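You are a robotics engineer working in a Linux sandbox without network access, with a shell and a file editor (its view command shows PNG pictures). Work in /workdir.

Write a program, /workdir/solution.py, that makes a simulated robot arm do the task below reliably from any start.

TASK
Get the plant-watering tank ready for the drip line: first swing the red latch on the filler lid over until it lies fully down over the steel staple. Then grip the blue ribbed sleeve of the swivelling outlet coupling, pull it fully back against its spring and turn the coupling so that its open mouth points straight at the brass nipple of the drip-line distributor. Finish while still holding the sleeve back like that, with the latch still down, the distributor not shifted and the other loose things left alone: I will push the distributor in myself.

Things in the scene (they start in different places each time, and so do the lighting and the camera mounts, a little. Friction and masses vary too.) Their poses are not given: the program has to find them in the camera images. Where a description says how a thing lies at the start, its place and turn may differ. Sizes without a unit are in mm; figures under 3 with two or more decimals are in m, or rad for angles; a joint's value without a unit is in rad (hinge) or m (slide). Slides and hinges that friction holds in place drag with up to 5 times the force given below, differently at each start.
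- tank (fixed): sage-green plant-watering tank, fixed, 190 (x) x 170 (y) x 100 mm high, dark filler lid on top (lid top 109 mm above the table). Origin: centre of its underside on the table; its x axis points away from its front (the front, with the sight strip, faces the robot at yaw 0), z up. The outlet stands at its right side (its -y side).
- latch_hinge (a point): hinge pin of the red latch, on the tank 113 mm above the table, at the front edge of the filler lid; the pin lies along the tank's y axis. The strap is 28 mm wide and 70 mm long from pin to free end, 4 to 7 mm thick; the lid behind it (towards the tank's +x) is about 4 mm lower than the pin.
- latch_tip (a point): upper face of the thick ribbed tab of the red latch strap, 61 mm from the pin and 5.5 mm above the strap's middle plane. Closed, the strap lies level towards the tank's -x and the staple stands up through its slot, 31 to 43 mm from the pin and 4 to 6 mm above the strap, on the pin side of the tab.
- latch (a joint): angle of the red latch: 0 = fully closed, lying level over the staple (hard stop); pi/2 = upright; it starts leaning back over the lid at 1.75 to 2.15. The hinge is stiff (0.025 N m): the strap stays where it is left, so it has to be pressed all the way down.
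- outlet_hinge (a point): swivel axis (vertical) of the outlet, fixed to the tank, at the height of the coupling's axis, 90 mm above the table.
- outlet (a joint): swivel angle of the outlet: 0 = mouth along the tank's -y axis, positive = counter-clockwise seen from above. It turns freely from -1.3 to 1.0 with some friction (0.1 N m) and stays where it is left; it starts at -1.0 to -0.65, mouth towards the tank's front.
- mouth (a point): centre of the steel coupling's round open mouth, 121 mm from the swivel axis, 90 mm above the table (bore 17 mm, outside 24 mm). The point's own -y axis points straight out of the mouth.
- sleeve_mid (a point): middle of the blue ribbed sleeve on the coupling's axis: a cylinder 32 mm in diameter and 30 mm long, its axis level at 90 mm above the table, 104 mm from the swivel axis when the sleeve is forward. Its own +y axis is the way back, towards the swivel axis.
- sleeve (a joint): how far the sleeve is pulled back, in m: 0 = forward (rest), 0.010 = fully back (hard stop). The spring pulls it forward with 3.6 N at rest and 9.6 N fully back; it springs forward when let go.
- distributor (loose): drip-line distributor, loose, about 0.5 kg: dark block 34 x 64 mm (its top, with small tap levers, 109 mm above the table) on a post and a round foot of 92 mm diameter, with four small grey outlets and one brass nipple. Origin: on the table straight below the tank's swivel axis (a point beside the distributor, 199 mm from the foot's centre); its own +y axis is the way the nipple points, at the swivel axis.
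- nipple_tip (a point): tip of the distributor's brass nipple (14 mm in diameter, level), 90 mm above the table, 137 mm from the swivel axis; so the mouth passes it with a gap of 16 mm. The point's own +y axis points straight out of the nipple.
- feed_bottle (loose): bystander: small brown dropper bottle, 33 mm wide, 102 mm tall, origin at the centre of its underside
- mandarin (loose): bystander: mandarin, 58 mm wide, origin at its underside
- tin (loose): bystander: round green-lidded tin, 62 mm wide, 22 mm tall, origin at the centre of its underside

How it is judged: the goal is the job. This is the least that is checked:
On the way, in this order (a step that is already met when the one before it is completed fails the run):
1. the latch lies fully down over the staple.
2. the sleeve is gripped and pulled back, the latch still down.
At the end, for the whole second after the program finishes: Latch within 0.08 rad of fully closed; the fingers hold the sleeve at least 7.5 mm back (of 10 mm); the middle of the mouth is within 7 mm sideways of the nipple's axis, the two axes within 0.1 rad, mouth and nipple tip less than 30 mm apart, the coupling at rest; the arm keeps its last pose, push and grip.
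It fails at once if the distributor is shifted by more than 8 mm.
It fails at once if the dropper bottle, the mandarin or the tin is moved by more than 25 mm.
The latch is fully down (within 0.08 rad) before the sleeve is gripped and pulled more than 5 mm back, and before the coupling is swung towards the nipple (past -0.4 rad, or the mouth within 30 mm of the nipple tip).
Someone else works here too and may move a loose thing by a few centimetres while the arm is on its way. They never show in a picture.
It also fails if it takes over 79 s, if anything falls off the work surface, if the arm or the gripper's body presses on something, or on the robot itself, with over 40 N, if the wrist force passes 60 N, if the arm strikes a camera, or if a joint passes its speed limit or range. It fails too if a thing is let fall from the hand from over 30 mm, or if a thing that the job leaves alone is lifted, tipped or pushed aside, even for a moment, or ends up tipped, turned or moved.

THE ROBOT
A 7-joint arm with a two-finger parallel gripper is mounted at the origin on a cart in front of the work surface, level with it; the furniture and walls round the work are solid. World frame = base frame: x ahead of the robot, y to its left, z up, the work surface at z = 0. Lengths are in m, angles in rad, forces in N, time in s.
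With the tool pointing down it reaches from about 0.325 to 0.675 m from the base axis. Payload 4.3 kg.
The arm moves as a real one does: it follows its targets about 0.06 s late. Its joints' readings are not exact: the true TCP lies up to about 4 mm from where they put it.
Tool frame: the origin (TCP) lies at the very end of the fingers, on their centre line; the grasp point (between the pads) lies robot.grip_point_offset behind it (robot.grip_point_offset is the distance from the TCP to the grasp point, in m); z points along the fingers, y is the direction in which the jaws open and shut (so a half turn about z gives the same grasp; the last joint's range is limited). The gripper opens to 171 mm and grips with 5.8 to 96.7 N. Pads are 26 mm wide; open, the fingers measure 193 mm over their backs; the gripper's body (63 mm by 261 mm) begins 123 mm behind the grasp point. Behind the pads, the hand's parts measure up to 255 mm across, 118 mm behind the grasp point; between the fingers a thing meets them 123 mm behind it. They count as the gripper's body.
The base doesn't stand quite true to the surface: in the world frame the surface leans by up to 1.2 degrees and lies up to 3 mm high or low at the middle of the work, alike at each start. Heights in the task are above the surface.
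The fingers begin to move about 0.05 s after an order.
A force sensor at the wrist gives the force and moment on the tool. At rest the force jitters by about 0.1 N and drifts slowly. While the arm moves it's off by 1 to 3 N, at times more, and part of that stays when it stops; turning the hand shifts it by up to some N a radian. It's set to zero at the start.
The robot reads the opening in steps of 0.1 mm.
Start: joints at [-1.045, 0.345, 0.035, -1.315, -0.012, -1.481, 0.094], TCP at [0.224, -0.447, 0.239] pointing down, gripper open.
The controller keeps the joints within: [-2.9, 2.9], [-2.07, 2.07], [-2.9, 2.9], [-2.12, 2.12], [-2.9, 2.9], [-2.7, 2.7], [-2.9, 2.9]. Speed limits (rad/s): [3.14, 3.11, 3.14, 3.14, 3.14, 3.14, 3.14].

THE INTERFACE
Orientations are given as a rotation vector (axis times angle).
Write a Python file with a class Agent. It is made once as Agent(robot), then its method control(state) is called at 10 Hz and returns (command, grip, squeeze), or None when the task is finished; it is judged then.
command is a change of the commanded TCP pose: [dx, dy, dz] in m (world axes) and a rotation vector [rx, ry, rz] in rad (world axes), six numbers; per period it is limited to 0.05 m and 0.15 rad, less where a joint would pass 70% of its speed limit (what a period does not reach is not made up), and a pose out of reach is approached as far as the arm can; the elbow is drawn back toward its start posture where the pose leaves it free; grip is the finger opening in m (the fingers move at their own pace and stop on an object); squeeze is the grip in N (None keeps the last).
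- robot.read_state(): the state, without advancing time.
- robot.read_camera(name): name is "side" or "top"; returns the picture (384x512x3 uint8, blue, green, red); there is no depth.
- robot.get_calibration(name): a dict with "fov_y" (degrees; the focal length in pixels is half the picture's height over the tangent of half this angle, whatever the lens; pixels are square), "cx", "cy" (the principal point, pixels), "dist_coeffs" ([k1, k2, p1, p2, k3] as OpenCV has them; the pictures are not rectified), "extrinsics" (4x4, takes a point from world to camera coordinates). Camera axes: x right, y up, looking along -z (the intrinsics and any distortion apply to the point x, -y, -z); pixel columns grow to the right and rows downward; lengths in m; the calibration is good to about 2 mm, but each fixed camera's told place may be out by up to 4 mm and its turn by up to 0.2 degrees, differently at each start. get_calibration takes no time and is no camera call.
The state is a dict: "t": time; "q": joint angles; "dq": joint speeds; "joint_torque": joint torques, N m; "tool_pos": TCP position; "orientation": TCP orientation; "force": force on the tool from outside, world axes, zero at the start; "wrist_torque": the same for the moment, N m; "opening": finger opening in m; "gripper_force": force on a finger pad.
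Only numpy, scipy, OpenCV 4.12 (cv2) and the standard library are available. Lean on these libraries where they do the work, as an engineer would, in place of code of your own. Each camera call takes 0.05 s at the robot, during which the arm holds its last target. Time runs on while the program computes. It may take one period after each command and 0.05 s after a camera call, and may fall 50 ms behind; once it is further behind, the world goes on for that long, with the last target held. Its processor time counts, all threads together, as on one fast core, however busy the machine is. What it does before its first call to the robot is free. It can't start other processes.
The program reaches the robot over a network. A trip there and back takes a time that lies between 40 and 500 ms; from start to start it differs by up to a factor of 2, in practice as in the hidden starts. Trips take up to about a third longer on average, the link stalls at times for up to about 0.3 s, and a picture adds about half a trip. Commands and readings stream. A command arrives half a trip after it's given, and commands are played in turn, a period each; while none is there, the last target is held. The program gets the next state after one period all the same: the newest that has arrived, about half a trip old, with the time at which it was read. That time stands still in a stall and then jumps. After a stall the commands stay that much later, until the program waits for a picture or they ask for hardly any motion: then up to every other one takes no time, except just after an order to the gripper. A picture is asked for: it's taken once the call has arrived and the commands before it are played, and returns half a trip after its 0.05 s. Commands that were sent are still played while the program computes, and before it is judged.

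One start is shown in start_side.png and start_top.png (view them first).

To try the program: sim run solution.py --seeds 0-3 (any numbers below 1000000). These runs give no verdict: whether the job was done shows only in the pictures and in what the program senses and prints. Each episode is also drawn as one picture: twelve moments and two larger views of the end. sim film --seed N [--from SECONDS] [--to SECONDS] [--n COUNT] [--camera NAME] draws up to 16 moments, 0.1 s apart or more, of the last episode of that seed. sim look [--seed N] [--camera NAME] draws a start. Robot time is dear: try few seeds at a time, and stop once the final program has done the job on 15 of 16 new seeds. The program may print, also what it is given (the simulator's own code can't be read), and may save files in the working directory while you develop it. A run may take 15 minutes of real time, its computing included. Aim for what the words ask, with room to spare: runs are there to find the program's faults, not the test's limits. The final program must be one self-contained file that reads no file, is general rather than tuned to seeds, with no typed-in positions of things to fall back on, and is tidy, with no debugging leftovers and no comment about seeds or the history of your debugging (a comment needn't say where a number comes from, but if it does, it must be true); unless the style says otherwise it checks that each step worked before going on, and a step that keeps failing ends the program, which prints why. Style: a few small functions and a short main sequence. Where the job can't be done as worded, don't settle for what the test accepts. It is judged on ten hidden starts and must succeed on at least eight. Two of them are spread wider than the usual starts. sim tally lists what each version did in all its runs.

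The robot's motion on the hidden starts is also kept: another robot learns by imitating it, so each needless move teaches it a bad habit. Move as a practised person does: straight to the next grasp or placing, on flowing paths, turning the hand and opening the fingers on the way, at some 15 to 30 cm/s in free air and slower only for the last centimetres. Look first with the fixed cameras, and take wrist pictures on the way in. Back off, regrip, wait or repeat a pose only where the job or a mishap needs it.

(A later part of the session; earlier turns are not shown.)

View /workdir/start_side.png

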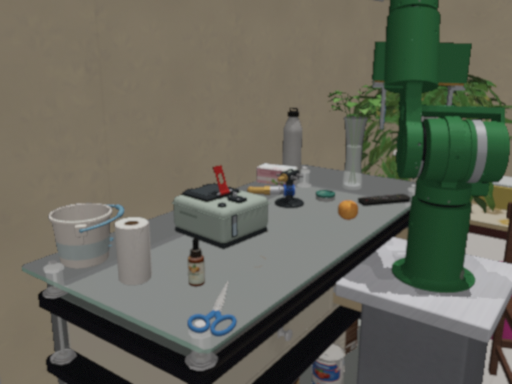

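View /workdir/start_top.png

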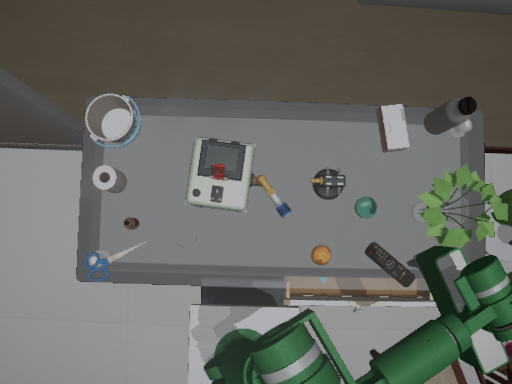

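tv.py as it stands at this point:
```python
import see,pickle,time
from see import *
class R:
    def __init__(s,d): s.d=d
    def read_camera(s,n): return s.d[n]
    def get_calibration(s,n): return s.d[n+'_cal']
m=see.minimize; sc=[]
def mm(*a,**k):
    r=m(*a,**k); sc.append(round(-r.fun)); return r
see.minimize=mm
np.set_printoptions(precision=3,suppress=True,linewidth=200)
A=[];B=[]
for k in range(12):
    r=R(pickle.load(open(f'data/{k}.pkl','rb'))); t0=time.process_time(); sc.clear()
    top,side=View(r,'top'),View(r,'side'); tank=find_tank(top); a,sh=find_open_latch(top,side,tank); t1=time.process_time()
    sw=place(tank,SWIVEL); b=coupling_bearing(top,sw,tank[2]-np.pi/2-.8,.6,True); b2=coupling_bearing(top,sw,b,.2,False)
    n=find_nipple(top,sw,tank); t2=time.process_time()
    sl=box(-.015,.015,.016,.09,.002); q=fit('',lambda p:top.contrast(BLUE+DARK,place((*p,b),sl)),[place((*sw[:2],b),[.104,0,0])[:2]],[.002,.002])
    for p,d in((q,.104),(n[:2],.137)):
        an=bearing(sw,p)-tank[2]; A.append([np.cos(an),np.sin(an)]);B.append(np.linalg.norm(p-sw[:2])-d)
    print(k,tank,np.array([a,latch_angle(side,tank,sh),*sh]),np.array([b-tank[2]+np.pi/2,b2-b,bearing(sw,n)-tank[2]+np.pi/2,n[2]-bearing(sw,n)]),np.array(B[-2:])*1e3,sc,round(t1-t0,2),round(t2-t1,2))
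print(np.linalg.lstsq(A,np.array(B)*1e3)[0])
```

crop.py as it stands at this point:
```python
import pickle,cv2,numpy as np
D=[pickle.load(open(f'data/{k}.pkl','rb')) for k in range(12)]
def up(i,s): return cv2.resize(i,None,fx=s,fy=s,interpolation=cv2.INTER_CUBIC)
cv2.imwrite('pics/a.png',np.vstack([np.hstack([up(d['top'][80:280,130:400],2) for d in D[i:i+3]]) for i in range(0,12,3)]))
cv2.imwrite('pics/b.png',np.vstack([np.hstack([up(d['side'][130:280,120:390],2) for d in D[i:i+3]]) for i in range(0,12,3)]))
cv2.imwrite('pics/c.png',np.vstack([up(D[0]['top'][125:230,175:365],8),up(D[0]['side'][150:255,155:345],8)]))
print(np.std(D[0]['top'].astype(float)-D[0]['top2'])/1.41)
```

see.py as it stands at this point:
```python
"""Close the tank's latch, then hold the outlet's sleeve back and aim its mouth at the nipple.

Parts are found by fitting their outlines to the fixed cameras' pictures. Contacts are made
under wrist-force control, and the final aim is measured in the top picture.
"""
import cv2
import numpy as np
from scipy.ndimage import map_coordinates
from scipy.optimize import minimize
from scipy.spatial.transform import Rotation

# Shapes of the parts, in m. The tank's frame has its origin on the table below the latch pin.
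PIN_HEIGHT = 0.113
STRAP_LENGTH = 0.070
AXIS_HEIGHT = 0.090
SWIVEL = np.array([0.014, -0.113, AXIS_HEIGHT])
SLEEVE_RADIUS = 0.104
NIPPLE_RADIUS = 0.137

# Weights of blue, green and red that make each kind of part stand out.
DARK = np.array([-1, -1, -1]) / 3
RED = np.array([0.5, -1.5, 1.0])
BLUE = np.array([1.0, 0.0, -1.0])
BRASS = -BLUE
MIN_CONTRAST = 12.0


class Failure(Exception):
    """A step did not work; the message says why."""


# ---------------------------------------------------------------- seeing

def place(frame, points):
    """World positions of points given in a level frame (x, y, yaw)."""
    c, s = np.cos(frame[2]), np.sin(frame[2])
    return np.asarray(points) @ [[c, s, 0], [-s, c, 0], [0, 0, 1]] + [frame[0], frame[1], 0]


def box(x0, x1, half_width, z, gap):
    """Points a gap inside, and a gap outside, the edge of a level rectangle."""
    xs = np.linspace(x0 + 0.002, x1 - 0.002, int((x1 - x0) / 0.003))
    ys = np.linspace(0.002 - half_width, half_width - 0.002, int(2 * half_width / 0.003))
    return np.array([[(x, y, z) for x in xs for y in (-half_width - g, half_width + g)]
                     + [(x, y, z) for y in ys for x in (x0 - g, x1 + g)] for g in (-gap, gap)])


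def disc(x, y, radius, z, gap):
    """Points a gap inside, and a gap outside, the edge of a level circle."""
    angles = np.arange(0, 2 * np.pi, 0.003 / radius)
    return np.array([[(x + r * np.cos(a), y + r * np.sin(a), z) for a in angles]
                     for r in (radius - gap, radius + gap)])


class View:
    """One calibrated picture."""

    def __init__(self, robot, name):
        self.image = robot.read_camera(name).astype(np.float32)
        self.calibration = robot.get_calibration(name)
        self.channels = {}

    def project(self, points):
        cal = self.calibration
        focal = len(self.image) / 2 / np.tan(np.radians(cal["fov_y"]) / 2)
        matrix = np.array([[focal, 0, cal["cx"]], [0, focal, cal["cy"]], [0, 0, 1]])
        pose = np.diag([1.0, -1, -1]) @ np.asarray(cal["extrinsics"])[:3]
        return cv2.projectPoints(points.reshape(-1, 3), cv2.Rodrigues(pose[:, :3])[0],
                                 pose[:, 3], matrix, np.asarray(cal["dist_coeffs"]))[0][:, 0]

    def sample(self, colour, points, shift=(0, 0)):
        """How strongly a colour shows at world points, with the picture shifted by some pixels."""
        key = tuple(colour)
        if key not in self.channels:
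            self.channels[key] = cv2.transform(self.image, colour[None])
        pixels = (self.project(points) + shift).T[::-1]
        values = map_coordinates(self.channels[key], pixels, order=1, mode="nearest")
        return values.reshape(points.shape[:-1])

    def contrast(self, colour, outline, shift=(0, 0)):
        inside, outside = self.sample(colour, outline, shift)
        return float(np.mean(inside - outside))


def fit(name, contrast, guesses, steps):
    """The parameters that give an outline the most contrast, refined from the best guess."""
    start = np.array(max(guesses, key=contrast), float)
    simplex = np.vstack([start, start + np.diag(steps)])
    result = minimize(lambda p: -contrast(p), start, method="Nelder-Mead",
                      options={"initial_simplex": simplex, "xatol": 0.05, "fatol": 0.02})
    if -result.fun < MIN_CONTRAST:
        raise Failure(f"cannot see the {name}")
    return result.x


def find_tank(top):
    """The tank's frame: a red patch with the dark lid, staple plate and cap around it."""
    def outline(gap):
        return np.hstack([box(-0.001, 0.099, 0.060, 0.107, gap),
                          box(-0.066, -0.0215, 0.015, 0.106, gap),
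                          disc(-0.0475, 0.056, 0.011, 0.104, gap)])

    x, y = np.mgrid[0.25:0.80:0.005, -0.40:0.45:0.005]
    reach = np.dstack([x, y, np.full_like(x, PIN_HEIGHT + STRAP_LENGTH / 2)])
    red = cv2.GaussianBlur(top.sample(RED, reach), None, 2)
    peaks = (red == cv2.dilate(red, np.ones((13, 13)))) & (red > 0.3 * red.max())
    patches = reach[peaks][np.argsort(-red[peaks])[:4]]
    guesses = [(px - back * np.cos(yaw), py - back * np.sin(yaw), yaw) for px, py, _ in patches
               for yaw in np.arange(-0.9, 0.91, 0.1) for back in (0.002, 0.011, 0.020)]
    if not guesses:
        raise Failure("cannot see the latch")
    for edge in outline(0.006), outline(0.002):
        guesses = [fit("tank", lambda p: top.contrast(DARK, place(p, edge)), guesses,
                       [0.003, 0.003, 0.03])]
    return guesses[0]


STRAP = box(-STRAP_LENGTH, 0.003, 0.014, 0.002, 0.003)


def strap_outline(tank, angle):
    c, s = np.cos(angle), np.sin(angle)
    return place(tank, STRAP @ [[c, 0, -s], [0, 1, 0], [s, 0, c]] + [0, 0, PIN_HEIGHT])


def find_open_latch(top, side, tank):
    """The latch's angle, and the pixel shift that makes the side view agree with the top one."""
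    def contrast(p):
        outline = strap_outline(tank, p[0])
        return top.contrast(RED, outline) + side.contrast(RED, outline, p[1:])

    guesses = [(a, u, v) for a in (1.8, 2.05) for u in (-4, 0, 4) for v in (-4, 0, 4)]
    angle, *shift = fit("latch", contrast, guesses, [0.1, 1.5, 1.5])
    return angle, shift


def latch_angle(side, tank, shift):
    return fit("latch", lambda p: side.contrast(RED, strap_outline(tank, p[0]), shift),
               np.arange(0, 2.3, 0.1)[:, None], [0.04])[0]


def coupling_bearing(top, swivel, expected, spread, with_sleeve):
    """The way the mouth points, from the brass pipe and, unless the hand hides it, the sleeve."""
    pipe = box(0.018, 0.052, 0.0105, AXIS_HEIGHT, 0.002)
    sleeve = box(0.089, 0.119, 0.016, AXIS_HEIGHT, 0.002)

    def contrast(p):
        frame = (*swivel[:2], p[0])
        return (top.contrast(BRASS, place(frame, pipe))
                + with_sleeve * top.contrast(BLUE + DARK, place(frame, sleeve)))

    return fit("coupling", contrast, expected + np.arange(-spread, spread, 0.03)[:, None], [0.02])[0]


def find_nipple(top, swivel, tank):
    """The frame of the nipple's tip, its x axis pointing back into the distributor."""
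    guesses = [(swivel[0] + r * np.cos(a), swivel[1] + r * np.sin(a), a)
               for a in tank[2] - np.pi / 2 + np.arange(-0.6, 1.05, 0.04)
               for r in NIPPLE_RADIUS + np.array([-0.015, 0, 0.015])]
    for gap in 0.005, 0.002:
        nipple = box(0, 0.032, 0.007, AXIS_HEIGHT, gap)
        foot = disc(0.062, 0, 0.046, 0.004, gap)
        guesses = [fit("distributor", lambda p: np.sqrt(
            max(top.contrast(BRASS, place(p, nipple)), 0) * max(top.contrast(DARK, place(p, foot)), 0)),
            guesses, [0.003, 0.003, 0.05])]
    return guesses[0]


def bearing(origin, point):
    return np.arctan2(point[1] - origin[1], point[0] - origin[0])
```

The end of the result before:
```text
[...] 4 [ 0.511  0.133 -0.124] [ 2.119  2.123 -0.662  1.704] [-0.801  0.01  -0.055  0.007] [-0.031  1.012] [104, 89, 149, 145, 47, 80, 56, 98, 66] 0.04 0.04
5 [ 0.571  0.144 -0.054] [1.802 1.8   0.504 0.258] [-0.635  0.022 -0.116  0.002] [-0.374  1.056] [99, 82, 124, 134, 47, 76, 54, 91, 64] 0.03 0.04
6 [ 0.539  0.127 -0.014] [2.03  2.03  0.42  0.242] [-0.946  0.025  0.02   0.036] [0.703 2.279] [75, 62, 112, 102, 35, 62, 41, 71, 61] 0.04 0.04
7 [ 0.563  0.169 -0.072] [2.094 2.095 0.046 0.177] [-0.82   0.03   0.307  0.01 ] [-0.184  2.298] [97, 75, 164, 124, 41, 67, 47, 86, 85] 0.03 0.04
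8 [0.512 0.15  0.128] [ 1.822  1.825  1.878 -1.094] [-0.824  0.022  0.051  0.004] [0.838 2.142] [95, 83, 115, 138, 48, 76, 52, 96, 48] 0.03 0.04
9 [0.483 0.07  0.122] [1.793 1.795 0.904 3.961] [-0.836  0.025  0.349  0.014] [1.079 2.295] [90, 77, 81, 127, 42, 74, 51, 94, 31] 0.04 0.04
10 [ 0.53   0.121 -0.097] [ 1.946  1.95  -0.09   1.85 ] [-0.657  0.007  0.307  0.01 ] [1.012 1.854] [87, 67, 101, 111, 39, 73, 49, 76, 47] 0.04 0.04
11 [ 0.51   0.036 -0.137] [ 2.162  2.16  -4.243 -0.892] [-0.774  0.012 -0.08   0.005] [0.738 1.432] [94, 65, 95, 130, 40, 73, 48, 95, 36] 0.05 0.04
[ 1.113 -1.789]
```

```bash
cd /workdir; sed -i 's/0.014, -0.113, AXIS/0.015, -0.115, AXIS/' see.py; python3 tv.py | cut -c1-130
cat > move.py <<'E'


# ---------------------------------------------------------------- moving

PERIOD = 0.1
UP = np.array([0.0, 0.0, 1.0])
TURN_LEVER = 0.2    # m of path that a radian of hand turn counts for


def hand_rotation(pose):
    """Fingers down, jaws across the heading pose[3], fingers tipped towards it by pose[4]."""
    return Rotation.from_euler("ZYX", [pose[3], -pose[4], np.pi])


def rounded_path(start, legs):
    """Dense poses and speed limits along legs of (pose, speed, radius of the corner at its end)."""
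    scale = [1, 1, 1, TURN_LEVER, TURN_LEVER]
    u = np.linspace(0, 1, 40)[1:, None]
    poses, speeds = [start], [0.0]
    for (corner, speed, radius), (onward, next_speed, _) in zip(legs, legs[1:] + legs[-1:]):
        enter, leave = (corner + (end - corner) * min(
            0.9, radius / (np.linalg.norm((end - corner) * scale) + 1e-9)) for end in (poses[-1], onward))
        poses += list(poses[-1] + u * (enter - poses[-1]))
        poses += list((1 - u) ** 2 * enter + 2 * u * (1 - u) * corner + u ** 2 * leave)
        speeds += [speed] * len(u) + [min(speed, next_speed)] * len(u)
    return np.array(poses), np.array(speeds), np.linalg.norm(np.diff(poses, axis=0) * scale, axis=1)


class Arm:
    """The commanded pose (x, y, z, heading, tilt) and grip; its motions yield one command a period."""

    def __init__(self, state):
        self.state = state
        self.rotation = Rotation.from_rotvec(state["orientation"])
        self.pose = np.r_[state["tool_pos"], bearing((0, 0), self.rotation.apply([1, 0, 0])), 0]
        self.grip = state["opening"]
        self.squeeze = 20.0

    def command(self, pose):
        rotation = hand_rotation(pose)
        change = np.r_[pose[:3] - self.pose[:3], (rotation * self.rotation.inv()).as_rotvec()]
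        self.pose, self.rotation = np.array(pose), rotation
        return change, self.grip, self.squeeze

    def nudge(self, shift=(0, 0, 0)):
        return self.command(self.pose + np.r_[shift, 0, 0])

    def glide(self, *legs, end_speed=0.0, acceleration=0.5):
        poses, speeds, lengths = rounded_path(self.pose, legs)
        distance = np.r_[0, np.cumsum(lengths)]
        speeds[-1] = end_speed
        speeds = np.sqrt(np.min(speeds ** 2 + 2 * acceleration * abs(distance - distance[:, None]), axis=1))
        times = np.r_[0, np.cumsum(2 * lengths / (speeds[1:] + speeds[:-1] + 1e-6))]
        for t in np.linspace(0, times[-1], int(np.ceil(times[-1] / PERIOD)) + 1)[1:]:
            yield self.command(np.array([np.interp(t, times, axis) for axis in poses.T]))


def job(robot, arm):
    top, side = View(robot, "top"), View(robot, "side")
    tank = find_tank(top)
    angle, shift = find_open_latch(top, side, tank)
    swivel = place(tank, SWIVEL)
    b = coupling_bearing(top, swivel, tank[2] - np.pi / 2 - 0.8, 0.6, True)
    n = find_nipple(top, swivel, tank)
    print(tank, angle, swivel, b, n, bearing(swivel,n))
    def at(x, y, z, tilt):
        return np.r_[place(tank, [x, y, PIN_HEIGHT + z]), tank[2], tilt]
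    behind = 0.038 - STRAP_LENGTH * np.cos(angle)
    arm.grip = 0.004
    yield from arm.glide((at(behind, -0.07, 0.055, 0.2), 0.28, 0.05), (at(behind, 0, 0.042, 0.2), 0.2, 0.022),
                         (at(-0.02, 0, 0.045, 0.05), 0.12, 0.01),
                         (at(-0.068, 0, 0.040, 0), 0.1, 0.022), (at(-0.068, 0, 0.016, 0), 0.08, 0), end_speed=0.01)
    f0 = arm.state["force"][2]
    for i in range(40):
        yield arm.nudge(-0.0007 * UP)
        if arm.state["force"][2] - f0 > 8: break
    for i in range(5): yield arm.nudge()
    top, side = View(robot, "top"), View(robot, "side")
    h = arm.state["tool_pos"][2] - PIN_HEIGHT - 0.0055
    print('h', h, find_nipple(top, swivel, tank))
    def on(b, r, z=0):
        return np.r_[place((*swivel[:2], b), [r - 0.003, 0, AXIS_HEIGHT + h - 0.0115 + z]), b + np.pi, 0.25]
    arm.grip = 0.065
    yield from arm.glide((at(-0.068, 0, 0.04, 0), 0.2, 0.025), (on(b, 0.104, 0.065), 0.25, 0.03), (on(b, 0.104), 0.12, 0))
    for i in range(3): yield arm.nudge()
    top, side = View(robot, "top"), View(robot, "side")
    print('latch', latch_angle(side, tank, shift))
    arm.grip, arm.squeeze = 0.0, 50
    for i in range(12): yield arm.nudge()
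    u = np.array([np.cos(b), np.sin(b), 0]); f0 = arm.state["force"]; r = 0.104
    for i in range(30):
        r -= 0.0007
        yield arm.command(on(b, r))
        if (arm.state["force"] - f0) @ u > 14: break
    for i in range(5): yield arm.nudge()
    top, side = View(robot, "top"), View(robot, "side")
    b1 = bearing(swivel, n)
    for s in np.linspace(0, 1, 25):
        yield arm.command(on(b + (b1 - b) * s * s * (3 - 2 * s), r))
        if np.linalg.norm(arm.state["force"]) > 22: r += 0.0005
    for i in range(5): yield arm.nudge()
    top, side = View(robot, "top"), View(robot, "side")
    print('aim', coupling_bearing(top, swivel, b1, 0.2, False) - b1)


class Agent:
    def __init__(self, robot):
        self.robot = robot
        self.arm = self.steps = None

    def control(self, state):
        if self.arm is None:
            self.arm = Arm(state)
            self.steps = job(self.robot, self.arm)
        self.arm.state = state
        try:
            return next(self.steps, None)
        except Failure as failure:
            print("Stopped:", failure)
            return None
E
cat > logw.py <<'E'

import pickle, os
_A = Agent
class _R:
    def __init__(s, r): s.r=r; s.pics=[]; s.grip_point_offset=r.grip_point_offset
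    def read_camera(s,n):
        i=s.r.read_camera(n); s.pics.append((n,s.r.read_state()['t'],i,s.r.get_calibration(n))); return i
    def get_calibration(s,n): return s.r.get_calibration(n)
    def read_state(s): return s.r.read_state()
class Agent(_A):
    def __init__(s, r): super().__init__(_R(r)); s.log=[]; np.set_printoptions(precision=4,suppress=True)
    def control(s, st):
        c=super().control(st); s.log.append((st,s.arm.pose.copy(),s.arm.grip))
        if c is None:
            k=len(os.listdir('logs')); pickle.dump((s.log,s.robot.pics),open(f'logs/{k}.pkl','wb')); print('log',k)
        return c
E
cat > show.py <<'E'
import pickle,sys,numpy as np,cv2
L,P=pickle.load(open(f'logs/{sys.argv[1]}.pkl','rb'))
f=lambda a,p=1:' '.join(f'{x:6.{p}f}' for x in a)
lo=float(sys.argv[2]) if len(sys.argv)>2 else 0; hi=float(sys.argv[3]) if len(sys.argv)>3 else 99
for s,p,g in L:
    u=np.array([[-np.cos(p[3]),-np.sin(p[3]),0],[np.sin(p[3]),-np.cos(p[3]),0],[0,0,1]])
    if lo<=s['t']<=hi: print(f"{s['t']:5.2f} c",f(p[:3]*1e3),f"{p[3]:5.2f} e",f(u@(s['tool_pos']-p[:3])*1e3),'F',f(u@s['force']),'g',f([s['opening']*1e3,s['gripper_force'],abs(s['dq']).max()]))
T=[cv2.resize(i[70:300,130:400],None,fx=2,fy=2,interpolation=2) for n,t,i,c in P[2:] if n=='top'];S=[cv2.resize(i[70:260,130:400],None,fx=2,fy=2,interpolation=2) for n,t,i,c in P[2:] if n=='side']
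while len(S)<len(T): S.append(np.zeros((380,540,3),'u1'))
while len(T)<len(S): T.append(np.zeros((460,540,3),'u1'))
cv2.imwrite('pics/a.png',np.vstack([np.hstack(T),np.hstack(S)]))
E
mkdir -p logs; cat see.py move.py logw.py > dev.py; sim run dev.py --seeds 0; python3 show.py 0
```

View /workdir/pics/a.png

```text
0 [ 0.599  0.147 -0.144] [2.    2.    1.238 3.557] [-0.685 -0.005  0.244  0.023] [-0.704  0.017] [93, 72, 138, 130, 42, 73, 50, 91
1 [0.558 0.123 0.184] [ 2.004  2.005  2.22  -0.2  ] [-0.997 -0.003  0.068  0.009] [-0.191  0.072] [94, 70, 128, 130, 39, 72, 50, 9
2 [ 0.53   0.152 -0.115] [ 1.877  1.88  -0.421  2.44 ] [-0.788 -0.012 -0.135  0.027] [ 0.128 -0.317] [101, 72, 113, 134, 44, 81, 5
3 [0.514 0.157 0.057] [ 2.069  2.07  -0.169 -0.542] [-0.971 -0.01  -0.068  0.008] [-0.071  0.174] [92, 79, 135, 126, 40, 72, 49, 8
4 [ 0.511  0.133 -0.124] [ 2.119  2.123 -0.662  1.704] [-0.825 -0.012 -0.063  0.014] [-0.677 -0.915] [104, 89, 149, 141, 46, 80, 5
5 [ 0.571  0.144 -0.054] [1.802 1.8   0.504 0.258] [-0.656  0.002 -0.125  0.007] [-1.386 -0.734] [99, 82, 124, 125, 44, 76, 54, 91
6 [ 0.539  0.127 -0.014] [2.03  2.03  0.42  0.242] [-0.97  -0.007  0.013  0.043] [0.278 0.259] [75, 62, 112, 106, 35, 62, 41, 72, 
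7 [ 0.563  0.169 -0.072] [2.094 2.095 0.046 0.177] [-0.84   0.     0.304  0.013] [-0.78   0.077] [97, 75, 164, 122, 39, 67, 47, 86
8 [0.512 0.15  0.128] [ 1.822  1.825  1.878 -1.094] [-0.845 -0.007  0.045  0.011] [0.159 0.014] [95, 83, 115, 143, 47, 76, 52, 96,
9 [0.483 0.07  0.122] [1.793 1.795 0.904 3.961] [-0.858 -0.005  0.348  0.012] [0.484 0.081] [90, 77, 81, 134, 42, 74, 51, 94, 31] 
10 [ 0.53   0.121 -0.097] [ 1.946  1.95  -0.09   1.85 ] [-0.677 -0.015  0.304  0.012] [ 0.064 -0.359] [87, 67, 101, 115, 40, 74, 4
11 [ 0.51   0.036 -0.137] [ 2.162  2.16  -4.243 -0.892] [-0.797 -0.012 -0.088  0.012] [ 0.093 -0.438] [94, 65, 95, 133, 39, 73, 48
[0.123 0.199]
seed 0: ran (19.18 s, 0.1 s of it while the program computed)
  peaks (forces smoothed over 0.04 s; joint_speed as a share of its limit): {'wrist_N': 25.08, 'joint_speed': 0.48}
  printed:
    [ 0.5988  0.1468 -0.1443] 1.9999725467718168 [0.5971 0.0308 0.09  ] -2.40005263153733 [ 0.6107 -0.1055 -1.4484] -1.4712495307015974
    h 0.00044453825286867 [ 0.611  -0.1054 -1.4587]
    latch -0.065
    aim 0.030000000000000027
    log 0
seed 0 drawn, picture: /workdir/pics/film_13_0.png
1 run
 0.00 c  228.0 -442.0  237.3 -1.10 e   -2.4    5.6    0.6 F    0.0    0.0    0.0 g  170.8    0.0    0.0
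 0.44 c  231.9 -437.3  236.7 -1.09 e   -4.7   11.3    1.3 F    0.1    0.3    0.2 g  170.8    0.0    0.0
 0.54 c  238.0 -430.0  235.7 -1.07 e   -5.9   17.3    0.9 F    0.2    0.5   -1.2 g  163.3    0.0    0.1
 0.63 c  248.4 -417.6  234.0 -1.05 e   -9.1   27.7    2.2 F    0.6    0.4   -0.4 g  151.3    0.0    0.1
 0.72 c  261.9 -401.5  231.8 -1.02 e  -12.9   41.1    4.0 F   -0.1    1.6   -0.0 g  140.0    0.0    0.2
 0.83 c  278.0 -382.3  229.2 -0.99 e  -14.2   49.4    5.1 F   -0.0    2.4    0.2 g  123.9    0.0    0.3
 0.94 c  295.0 -362.0  226.5 -0.95 e  -13.6   53.9    5.9 F   -0.6    2.0   -1.0 g  108.9    0.0    0.4
 1.04 c  312.0 -341.7  223.7 -0.91 e  -12.0   56.4    6.3 F    0.4   -0.5    0.7 g   95.2    0.0    0.5
 1.14 c  329.1 -321.4  220.9 -0.87 e   -9.8   56.7    6.5 F    0.7   -0.7    0.2 g   81.3    0.0    0.5
 1.24 c  346.1 -301.1  218.2 -0.83 e   -7.6   56.8    6.7 F    1.6    0.2   -0.3 g   67.5    0.0    0.5
 1.34 c  363.1 -280.8  215.4 -0.80 e   -5.4   57.0    6.8 F    1.4    0.1   -2.0 g   53.7    0.0    0.5
 1.44 c  380.1 -260.4  212.7 -0.76 e   -3.2   57.2    6.8 F   -0.9    1.2   -0.5 g   39.9    0.0    0.5
 1.54 c  397.1 -240.1  209.9 -0.72 e   -1.0   57.3    6.9 F    1.6   -0.5   -0.1 g   26.1    0.0    0.5
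 1.64 c  414.2 -219.8  207.1 -0.68 e    1.2   57.4    6.9 F    0.0   -0.3    2.2 g   12.3    0.0    0.5
 1.73 c  431.2 -199.5  204.4 -0.64 e    3.5   59.5    7.2 F    0.0   -1.3   -0.1 g    5.2    0.0    0.5
 1.84 c  448.2 -179.2  201.6 -0.61 e    5.5   57.2    8.0 F   -0.1   -0.1   -0.7 g    4.2    0.0    0.4
 1.94 c  465.2 -158.9  198.8 -0.57 e    7.3   57.0   10.2 F   -1.2   -0.5   -0.3 g    4.1    0.0    0.4
 2.04 c  482.2 -138.5  196.1 -0.53 e   10.3   56.9   10.3 F   -0.8   -0.9   -0.0 g    4.0    0.0    0.4
 2.14 c  499.3 -118.2  193.3 -0.49 e   14.8   57.1    8.5 F    2.5   -0.2   -0.1 g    4.0    0.0    0.4
 2.24 c  516.3  -97.9  190.5 -0.45 e   17.2   56.8    8.2 F   -0.4    0.9    0.2 g    4.0    0.0    0.4
 2.34 c  533.3  -77.6  187.8 -0.42 e   19.2   56.2    8.4 F    0.5   -1.0   -0.0 g    4.0    0.0    0.4
 2.44 c  550.3  -57.3  185.0 -0.38 e   21.3   55.6    8.5 F    1.1   -1.0   -1.5 g    4.0    0.0    0.4
 2.54 c  567.4  -37.0  182.3 -0.34 e   23.3   54.9    8.6 F    2.5    1.3    0.2 g    4.0    0.0    0.4
 2.63 c  584.4  -16.7  179.5 -0.30 e   26.2   56.1    9.0 F    0.6    0.7   -0.2 g    4.0    0.0    0.4
 2.74 c  601.3    3.6  176.7 -0.26 e   27.3   53.1    8.9 F    0.4   -1.6   -2.2 g    4.0    0.0    0.4
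 2.83 c  616.9   22.2  174.2 -0.23 e   29.0   52.1    9.0 F    0.6   -0.9   -0.2 g    4.0    0.0    0.4
 2.93 c  629.8   37.8  172.1 -0.20 e   27.1   45.8    8.6 F    0.6   -0.6    0.1 g    4.0    0.0    0.4
 3.04 c  640.4   53.7  169.7 -0.18 e   21.6   38.6    8.2 F    0.6    0.1    1.3 g    4.0    0.0    0.4
 3.13 c  649.3   70.9  167.0 -0.16 e   17.3   38.9    8.9 F    0.8   -0.0   -0.2 g    4.0    0.0    0.4
 3.24 c  656.1   89.1  163.9 -0.15 e   11.8   39.2    9.8 F   -0.2    1.0    0.3 g    4.0    0.0    0.3
 3.34 c  660.6  106.8  160.7 -0.14 e    7.2   39.7   10.5 F   -0.0    1.7   -0.7 g    4.0    0.0    0.3
 3.44 c  662.8  120.4  158.1 -0.14 e    3.0   34.0   10.0 F    0.5    0.6    0.9 g    4.0    0.0    0.3
 3.54 c  660.5  131.6  156.3 -0.14 e   -2.6   24.2    8.6 F   -0.5    0.3   -2.0 g    4.0    0.0    0.3
 3.64 c  651.7  138.4  155.6 -0.14 e  -12.0   12.7    6.1 F    1.3   -0.5   -1.5 g    4.0    0.0    0.3
 3.74 c  640.7  140.7  155.9 -0.14 e  -20.7    4.4    2.9 F    0.2   -0.3   -0.5 g    4.0    0.0    0.2
 3.84 c  629.5  142.3  156.2 -0.14 e  -24.5    1.0    0.6 F   -0.1   -0.4    1.1 g    4.0    0.0    0.2
 3.93 c  618.4  143.9  156.6 -0.14 e  -26.5   -0.8   -1.7 F    1.1   -0.6   -1.5 g    4.0    0.0    0.2
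 4.03 c  607.3  145.5  157.0 -0.14 e  -29.8   -0.5   -0.2 F   -3.5   -1.3    6.3 g    4.0    2.4    0.2
 4.13 c  596.2  147.2  157.4 -0.14 e  -28.4    0.2   -0.0 F   -2.2    2.1    2.9 g    4.0    1.4    0.2
 4.24 c  585.8  148.7  157.7 -0.14 e  -24.7    0.4   -0.6 F   -1.5    0.3    2.0 g    4.0    1.0    0.2
 4.34 c  576.4  150.0  157.6 -0.14 e  -22.2    0.5   -0.6 F   -1.7    0.7   -3.4 g    4.0    1.4    0.2
 4.44 c  566.9  151.4  156.7 -0.14 e  -21.3    0.6    0.7 F   -3.3    0.5   -3.6 g    4.0    1.9    0.1
 4.54 c  557.3  152.8  155.7 -0.14 e  -21.9    0.5    1.9 F   -6.8   -0.6   -6.0 g    4.0    3.0    0.1
 4.64 c  548.9  154.0  154.6 -0.14 e  -20.0    0.5    2.7 F   -2.7    0.1   -0.0 g    4.0    0.9    0.2
 4.74 c  541.7  155.1  152.0 -0.14 e  -17.1    0.5    4.5 F   -1.7    1.0    0.8 g    4.0    0.8    0.2
 4.84 c  535.8  155.9  147.0 -0.14 e  -13.6    0.6    8.7 F   -0.5    0.3    1.4 g    4.0    0.6    0.2
 4.94 c  532.5  156.4  139.9 -0.14 e   -8.1    1.3   13.6 F   -0.5    0.2    2.3 g    4.0    0.6    0.2
 5.04 c  531.5  156.5  132.5 -0.14 e   -3.9    1.0   16.3 F   -0.0    1.1    1.2 g    4.0    0.6    0.2
 5.14 c  531.5  156.5  129.0 -0.14 e   -0.7    0.9   13.6 F    1.6    1.8   -0.4 g    4.0    0.8    0.2
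 5.24 c  531.5  156.5  128.3 -0.14 e    0.8    0.8    9.0 F    3.2    2.1    2.6 g    4.0    1.3    0.2
 5.34 c  531.5  156.5  127.6 -0.14 e    0.7    0.3    5.1 F    3.0    0.8    2.0 g    4.0    1.1    0.1
 5.44 c  531.5  156.5  126.9 -0.14 e    0.5    0.2    3.3 F    3.2    0.5    2.3 g    4.0    1.1    0.1
 5.54 c  531.5  156.5  126.2 -0.14 e    0.6    0.2    2.5 F    2.8    0.2    2.2 g    4.0    1.0    0.1
 5.63 c  531.5  156.5  125.5 -0.14 e    0.7    0.2    2.1 F    3.1   -0.2    2.0 g    4.0    1.0    0.1
 5.74 c  531.5  156.5  124.8 -0.14 e    0.7    0.3    1.7 F    2.3   -0.2    2.3 g    4.0    1.0    0.1
 5.84 c  531.5  156.5  124.1 -0.14 e    0.7    0.4    1.5 F    2.1   -0.4    1.7 g    4.0    0.9    0.0
 5.94 c  531.5  156.5  123.4 -0.14 e    0.7    0.4    1.4 F    2.1   -0.7    1.8 g    4.0    0.9    0.0
 6.04 c  531.5  156.5  122.7 -0.14 e    0.7    0.5    1.4 F    2.0   -0.7    1.9 g    4.0    0.9    0.0
 6.13 c  531.5  156.5  122.0 -0.14 e    0.7    0.6    1.5 F    2.5   -0.7    1.7 g    4.0    0.9    0.0
 6.24 c  531.5  156.5  121.3 -0.14 e    0.7    0.6    1.4 F    2.5   -0.7    1.8 g    4.0    0.9    0.0
 6.34 c  531.5  156.5  120.6 -0.14 e    0.7    0.7    1.4 F    2.6   -0.3    1.5 g    4.0    0.9    0.0
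 6.44 c  531.5  156.5  119.9 -0.14 e    0.3    0.7    1.7 F    2.7    0.0    1.7 g    4.0    0.9    0.0
 6.54 c  531.5  156.5  119.2 -0.14 e    0.1    0.7    1.9 F    2.8    0.6    1.9 g    4.0    0.9    0.0
 6.64 c  531.5  156.5  118.5 -0.14 e    0.0    0.7    1.9 F    2.4    0.7    2.0 g    4.0    0.9    0.0
 6.74 c  531.5  156.5  117.8 -0.14 e   -0.1    0.6    2.0 F    2.9    0.8    2.3 g    4.0    1.1    0.0
 6.84 c  531.5  156.5  117.1 -0.14 e   -0.1    0.6    2.2 F    4.0    1.0    6.7 g    4.0    3.4    0.0
 6.94 c  531.5  156.5  117.1 -0.14 e   -0.1    0.6    2.0 F    5.2    1.1   10.8 g    4.0    5.4    0.0
 7.04 c  531.5  156.5  117.1 -0.14 e   -0.1    0.6    1.8 F    6.3    1.3   14.6 g    4.0    7.4    0.0
 7.13 c  531.5  156.5  117.1 -0.14 e   -0.1    0.6    1.9 F    6.6    1.6   13.0 g    4.0    6.6    0.0
 7.23 c  531.5  156.5  117.1 -0.14 e   -0.1    0.6    1.8 F    6.6    1.6   13.2 g    4.0    6.7    0.0
 7.34 c  531.5  156.5  117.1 -0.14 e   -0.1    0.6    1.8 F    6.8    1.8   13.2 g    4.0    6.7    0.0
 7.43 c  531.5  156.5  119.6 -0.14 e   -0.1    0.6   -0.7 F    7.0    1.7   13.5 g    4.0    6.8    0.0
 7.83 c  531.5  156.5  127.1 -0.14 e   -0.1    0.5   -8.1 F    7.9    2.0   12.6 g    4.0    6.5    0.0
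 7.92 c  531.5  155.3  139.4 -0.14 e   -1.2   -2.2  -19.4 F    1.6   -0.5    0.1 g   11.5    0.0    0.1
 8.03 c  531.0  146.4  150.9 -0.10 e   -1.3  -10.6  -26.8 F    0.4    0.2   -2.1 g   24.5    0.0    0.3
 8.12 c  530.4  131.7  151.8 -0.03 e   -0.5  -24.1  -17.7 F    1.2    0.0    0.4 g   38.3    0.0    0.3
 8.22 c  529.6  114.2  151.0  0.05 e   -4.8  -37.6   -3.6 F   -1.8   -2.8    3.1 g   52.1    0.0    0.7
 8.32 c  528.7   96.1  150.2  0.13 e   -8.1  -43.1    2.3 F    1.0    1.0    1.7 g   62.9    0.0    1.0
 8.43 c  527.9   78.0  149.3  0.21 e  -11.5  -42.5    2.3 F    1.5    0.1    0.7 g   64.8    0.0    1.1
 8.53 c  527.1   59.9  148.5  0.30 e  -14.9  -39.6    2.5 F    0.8   -1.6   -0.9 g   65.0    0.0    1.2
 8.62 c  526.3   41.7  147.6  0.38 e  -18.3  -38.1    2.7 F    1.8    1.9   -1.2 g   65.0    0.0    1.3
 8.72 c  525.4   23.6  146.8  0.46 e  -21.5  -36.4    2.9 F   -0.3    0.4    1.0 g   65.0    0.0    1.4
 8.82 c  524.6    6.5  146.0  0.54 e  -23.9  -33.8    3.0 F    0.9   -0.6   -2.4 g   65.0    0.0    1.5
 8.93 c  524.0   -7.3  145.3  0.60 e  -23.4  -28.5    2.9 F    2.5   -0.5    0.7 g   65.0    0.0    1.5
 9.02 c  523.5  -17.5  144.8  0.65 e  -20.4  -22.1    2.9 F    2.0    0.4    0.7 g   65.0    0.0    1.4
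 9.12 c  523.2  -26.0  142.2  0.69 e  -15.3  -14.6    4.9 F    2.0    1.1    0.8 g   65.0    0.0    1.1
 9.22 c  522.8  -32.9  135.2  0.72 e  -12.5  -10.6   11.7 F    2.2    0.2   -1.4 g   65.0    0.0    0.9
 9.32 c  522.7  -36.6  124.4  0.74 e   -9.4   -6.2   22.6 F    1.2    0.4    1.1 g   65.0    0.0    0.7
 9.43 c  522.6  -37.4  112.5  0.74 e   -5.5   -1.0   29.6 F    1.7    0.3    2.2 g   65.0    0.0    0.5
 9.53 c  522.6  -37.4  100.5  0.74 e   -2.8    1.8   31.4 F    2.0    0.1   -0.7 g   65.0    0.0    0.3
 9.62 c  522.6  -37.4   88.9  0.74 e   -2.6    1.6   30.7 F    0.2    1.4    0.8 g   65.0    0.0    0.3
 9.72 c  522.6  -37.4   81.5  0.74 e   -2.4    0.4   24.2 F    1.6   -0.5   -1.4 g   65.0    0.0    0.3
 9.82 c  522.6  -37.4   78.9  0.74 e   -1.5    0.5   14.0 F    0.5    0.3   -1.0 g   65.0    0.0    0.3
 9.92 c  522.6  -37.4   78.9  0.74 e    0.2    0.8    5.1 F    1.1   -0.6   -1.6 g   65.0    0.0    0.2
10.03 c  522.6  -37.4   78.9  0.74 e    1.1    1.1    0.6 F    1.2   -0.5   -1.6 g   65.0    0.0    0.0
10.12 c  522.6  -37.4   78.9  0.74 e    0.9    0.9    0.3 F    1.1    0.1   -0.3 g   65.0    0.0    0.0
10.22 c  522.6  -37.4   78.9  0.74 e    0.7    0.4    0.3 F    1.4   -0.5   -0.0 g   65.0    0.0    0.0
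10.59 c  522.6  -37.4   78.9  0.74 e    0.5   -0.1    0.4 F    1.2    0.1   -0.0 g   65.0    0.0    0.0
10.70 c  522.6  -37.4   78.9  0.74 e    0.5   -0.4    0.1 F    1.1    0.3    0.0 g   56.5    0.0    0.0
10.80 c  522.6  -37.4   78.9  0.74 e    0.8   -0.6   -0.3 F    1.7   -0.0   -0.2 g   43.3    0.0    0.0
10.90 c  522.6  -37.4   78.9  0.74 e    1.0   -0.7   -0.5 F    5.5   -0.0    1.7 g   30.4   50.1    0.0
11.00 c  522.6  -37.4   78.9  0.74 e    1.0   -0.6   -0.5 F    4.9   -4.0    0.6 g   30.4   49.9    0.0
11.09 c  522.6  -37.4   78.9  0.74 e    0.9   -0.5   -0.5 F    5.1   -4.4    0.5 g   30.4   49.9    0.0
11.20 c  522.6  -37.4   78.9  0.74 e    0.8   -0.5   -0.5 F    5.2   -4.7    0.4 g   30.4   49.9    0.0
11.30 c  522.6  -37.4   78.9  0.74 e    0.8   -0.4   -0.5 F    5.4   -3.9    0.4 g   30.4   49.9    0.0
11.40 c  522.6  -37.4   78.9  0.74 e    0.9   -0.4   -0.5 F    5.3   -4.3    0.5 g   30.4   49.9    0.0
11.50 c  522.6  -37.4   78.9  0.74 e    0.8   -0.4   -0.5 F    5.2   -4.4    0.1 g   30.4   49.9    0.0
11.59 c  522.6  -37.4   78.9  0.74 e    0.8   -0.4   -0.5 F    5.2   -4.3    0.4 g   30.4   49.9    0.0
11.70 c  523.2  -36.9   78.9  0.74 e    1.5   -0.4   -0.5 F    5.2   -4.3    0.1 g   30.4   49.9    0.0
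11.79 c  523.7  -36.5   78.9  0.74 e    2.2   -0.4   -0.5 F    5.2   -4.2   -0.1 g   30.4   49.9    0.0
11.90 c  524.2  -36.0   78.9  0.74 e    2.5   -0.4   -0.5 F    5.4   -4.1    0.3 g   30.4   49.9    0.0
11.99 c  524.7  -35.5   78.9  0.74 e    2.6   -0.4   -0.5 F    5.7   -4.3    0.8 g   30.4   49.9    0.0
12.10 c  525.2  -35.0   78.9  0.74 e    2.6   -0.4   -0.5 F    6.3   -4.3    1.0 g   30.4   49.9    0.0
12.20 c  525.7  -34.6   78.9  0.74 e    2.8   -0.4   -0.5 F    6.6   -4.3    1.7 g   30.4   49.9    0.0
12.29 c  526.2  -34.1   78.9  0.74 e    2.9   -0.4   -0.5 F    6.9   -4.8    1.8 g   30.4   49.9    0.0
12.40 c  526.8  -33.6   78.9  0.74 e    3.0   -0.4   -0.5 F    7.4   -5.1    2.1 g   30.4   49.9    0.0
12.50 c  527.3  -33.2   78.9  0.74 e    3.1   -0.4   -0.5 F    7.4   -4.9    2.7 g   30.4   49.9    0.0
12.60 c  527.8  -32.7   78.9  0.74 e    3.2   -0.4   -0.5 F    7.6   -4.9    3.1 g   30.4   49.9    0.0
12.70 c  528.3  -32.2   78.9  0.74 e    3.3   -0.4   -0.5 F    8.4   -4.9    3.2 g   30.4   50.0    0.0
12.80 c  528.8  -31.7   78.9  0.74 e    3.4   -0.4   -0.5 F    8.6   -5.3    3.7 g   30.4   50.0    0.0
12.90 c  529.3  -31.3   78.9  0.74 e    3.6   -0.4   -0.5 F    8.9   -5.3    4.0 g   30.4   50.0    0.0
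13.00 c  529.9  -30.8   78.9  0.74 e    3.7   -0.4   -0.5 F    9.5   -5.0    4.2 g   30.4   50.0    0.0
13.10 c  530.4  -30.3   78.9  0.74 e    3.8   -0.4   -0.5 F    9.5   -5.4    4.3 g   30.4   50.0    0.0
13.20 c  530.9  -29.8   78.9  0.74 e    3.9   -0.4   -0.5 F   10.1   -5.5    5.1 g   30.4   50.0    0.0
13.29 c  531.4  -29.4   78.9  0.74 e    4.1   -0.4   -0.5 F   10.5   -5.5    4.9 g   30.4   50.0    0.0
13.40 c  531.9  -28.9   78.9  0.74 e    4.1   -0.4   -0.5 F   11.0   -5.7    5.4 g   30.4   50.0    0.0
13.50 c  532.4  -28.4   78.9  0.74 e    4.2   -0.4   -0.5 F   11.3   -6.0    5.8 g   30.4   50.0    0.0
13.60 c  533.0  -28.0   78.9  0.74 e    4.9   -0.4   -0.6 F   14.9   -6.0    8.0 g   30.4   50.1    0.0
13.69 c  533.5  -27.5   78.9  0.74 e    5.5   -0.4   -0.6 F   16.9   -6.2    9.9 g   30.4   50.1    0.0
13.80 c  533.5  -27.5   78.9  0.74 e    5.5   -0.4   -0.6 F   20.0   -6.3   11.6 g   30.4   50.2    0.0
13.90 c  533.5  -27.5   78.9  0.74 e    5.5   -0.4   -0.6 F   22.2   -6.6   13.4 g   30.4   50.2    0.0
14.00 c  533.5  -27.5   78.9  0.74 e    5.5   -0.4   -0.6 F   21.2   -6.9   13.0 g   30.4   50.3    0.0
14.10 c  533.5  -27.5   78.9  0.74 e    5.5   -0.4   -0.6 F   21.0   -7.1   13.0 g   30.4   50.3    0.0
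14.20 c  533.5  -27.5   78.9  0.74 e    5.5   -0.3   -0.6 F   20.6   -7.1   12.7 g   30.4   50.3    0.0
14.30 c  533.5  -27.5   78.9  0.74 e    5.5   -0.3   -0.6 F   20.4   -7.2   12.8 g   30.4   50.3    0.0
14.68 c  533.4  -28.1   78.9  0.75 e    5.0   -0.7   -0.6 F   20.4   -7.3   12.7 g   30.4   50.3    0.0
14.78 c  533.8  -29.3   78.9  0.76 e    4.5   -2.0   -0.6 F   20.3   -7.5   12.7 g   30.4   50.3    0.0
14.88 c  534.8  -31.0   78.9  0.78 e    3.9   -3.9   -0.6 F   22.0   -5.6   11.2 g   30.4   50.1    0.1
14.97 c  536.6  -32.8   78.9  0.81 e    3.9   -5.3   -0.5 F   12.3   -6.7    4.5 g   30.4   50.0    0.2
15.07 c  538.9  -34.9   78.9  0.85 e    3.8   -6.7   -0.5 F   11.2   -7.0    5.0 g   30.4   50.0    0.3
15.18 c  541.6  -37.2   78.9  0.89 e    3.6   -8.0   -0.4 F   11.9   -6.7    4.9 g   30.4   50.0    0.3
15.28 c  544.8  -39.7   78.9  0.93 e    3.3   -9.2   -0.4 F   13.2   -6.3    4.4 g   30.4   50.0    0.4
15.37 c  548.4  -42.2   78.9  0.98 e    3.1  -10.6   -0.4 F   13.6   -6.2    4.3 g   30.4   50.0    0.4
15.47 c  552.3  -44.7   78.9  1.04 e    2.9  -10.9   -0.3 F   12.8   -6.8    4.3 g   30.4   50.0    0.5
15.57 c  556.6  -47.1   78.9  1.09 e    2.6  -11.4   -0.3 F   12.9   -7.0    4.3 g   30.4   50.0    0.5
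15.68 c  561.1  -49.3   78.9  1.15 e    2.4  -11.8   -0.2 F   11.0   -6.1    3.5 g   30.4   50.0    0.5
15.77 c  565.8  -51.2   78.9  1.21 e    2.2  -12.4   -0.2 F   11.0   -7.0    5.2 g   30.4   50.1    0.4
15.88 c  570.6  -52.9   78.9  1.26 e    2.1  -12.5   -0.1 F   10.3   -6.8    2.6 g   30.4   50.0    0.5
15.97 c  575.4  -54.3   78.9  1.32 e    2.2  -12.3   -0.0 F    9.8   -7.6    3.5 g   30.4   50.0    0.5
16.07 c  580.2  -55.3   78.9  1.38 e    2.3  -12.0    0.0 F   10.3   -7.0    4.7 g   30.4   50.0    0.5
16.18 c  584.8  -56.1   78.9  1.43 e    2.4  -11.6    0.1 F   10.1   -7.9    4.7 g   30.4   50.0    0.4
16.27 c  589.1  -56.6   78.9  1.48 e    2.5  -11.0    0.1 F   10.6   -7.3    4.3 g   30.4   50.0    0.4
16.37 c  593.1  -56.9   78.9  1.53 e    2.6  -10.7    0.2 F   11.1   -7.5    4.8 g   30.4   50.0    0.4
16.40 c  596.7  -57.0   78.9  1.57 e    2.4  -12.8    0.2 F   10.3   -9.0    5.7 g   30.4   50.0    0.4
16.57 c  599.8  -56.9   78.9  1.60 e    2.9   -8.3    0.3 F    9.9   -7.9    5.4 g   30.4   50.0    0.3
16.68 c  602.3  -56.8   78.9  1.63 e    3.0   -7.1    0.3 F    9.0   -7.5    6.4 g   30.4   50.0    0.3
16.77 c  604.2  -56.7   78.9  1.65 e    3.1   -5.7    0.3 F    9.5   -7.6    6.4 g   30.4   50.0    0.2
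16.88 c  605.4  -56.6   78.9  1.67 e    3.6   -4.2    0.4 F    9.7   -6.5    6.7 g   30.4   50.0    0.2
16.98 c  605.8  -56.6   78.9  1.67 e    4.2   -2.6    0.4 F    9.3   -7.0    6.6 g   30.4   50.0    0.2
17.07 c  605.8  -56.6   78.9  1.67 e    5.0   -1.3    0.4 F    9.1   -6.1    7.2 g   30.4   50.0    0.1
17.18 c  605.8  -56.6   78.9  1.67 e    5.4   -0.8    0.4 F    8.6   -6.5    6.7 g   30.4   50.0    0.0
17.27 c  605.8  -56.6   78.9  1.67 e    5.3   -0.6    0.4 F    8.9   -6.5    5.7 g   30.4   50.0    0.0
17.38 c  605.8  -56.6   78.9  1.67 e    4.6   -0.3    0.4 F    9.0   -6.6    5.0 g   30.4   50.0    0.0
17.48 c  605.8  -56.6   78.9  1.67 e    5.0   -0.3    0.4 F    8.7   -6.1    5.3 g   30.4   50.0    0.0
17.57 c  605.8  -56.6   78.9  1.67 e    5.4   -0.2    0.4 F    8.6   -6.3    4.9 g   30.4   50.0    0.0
```

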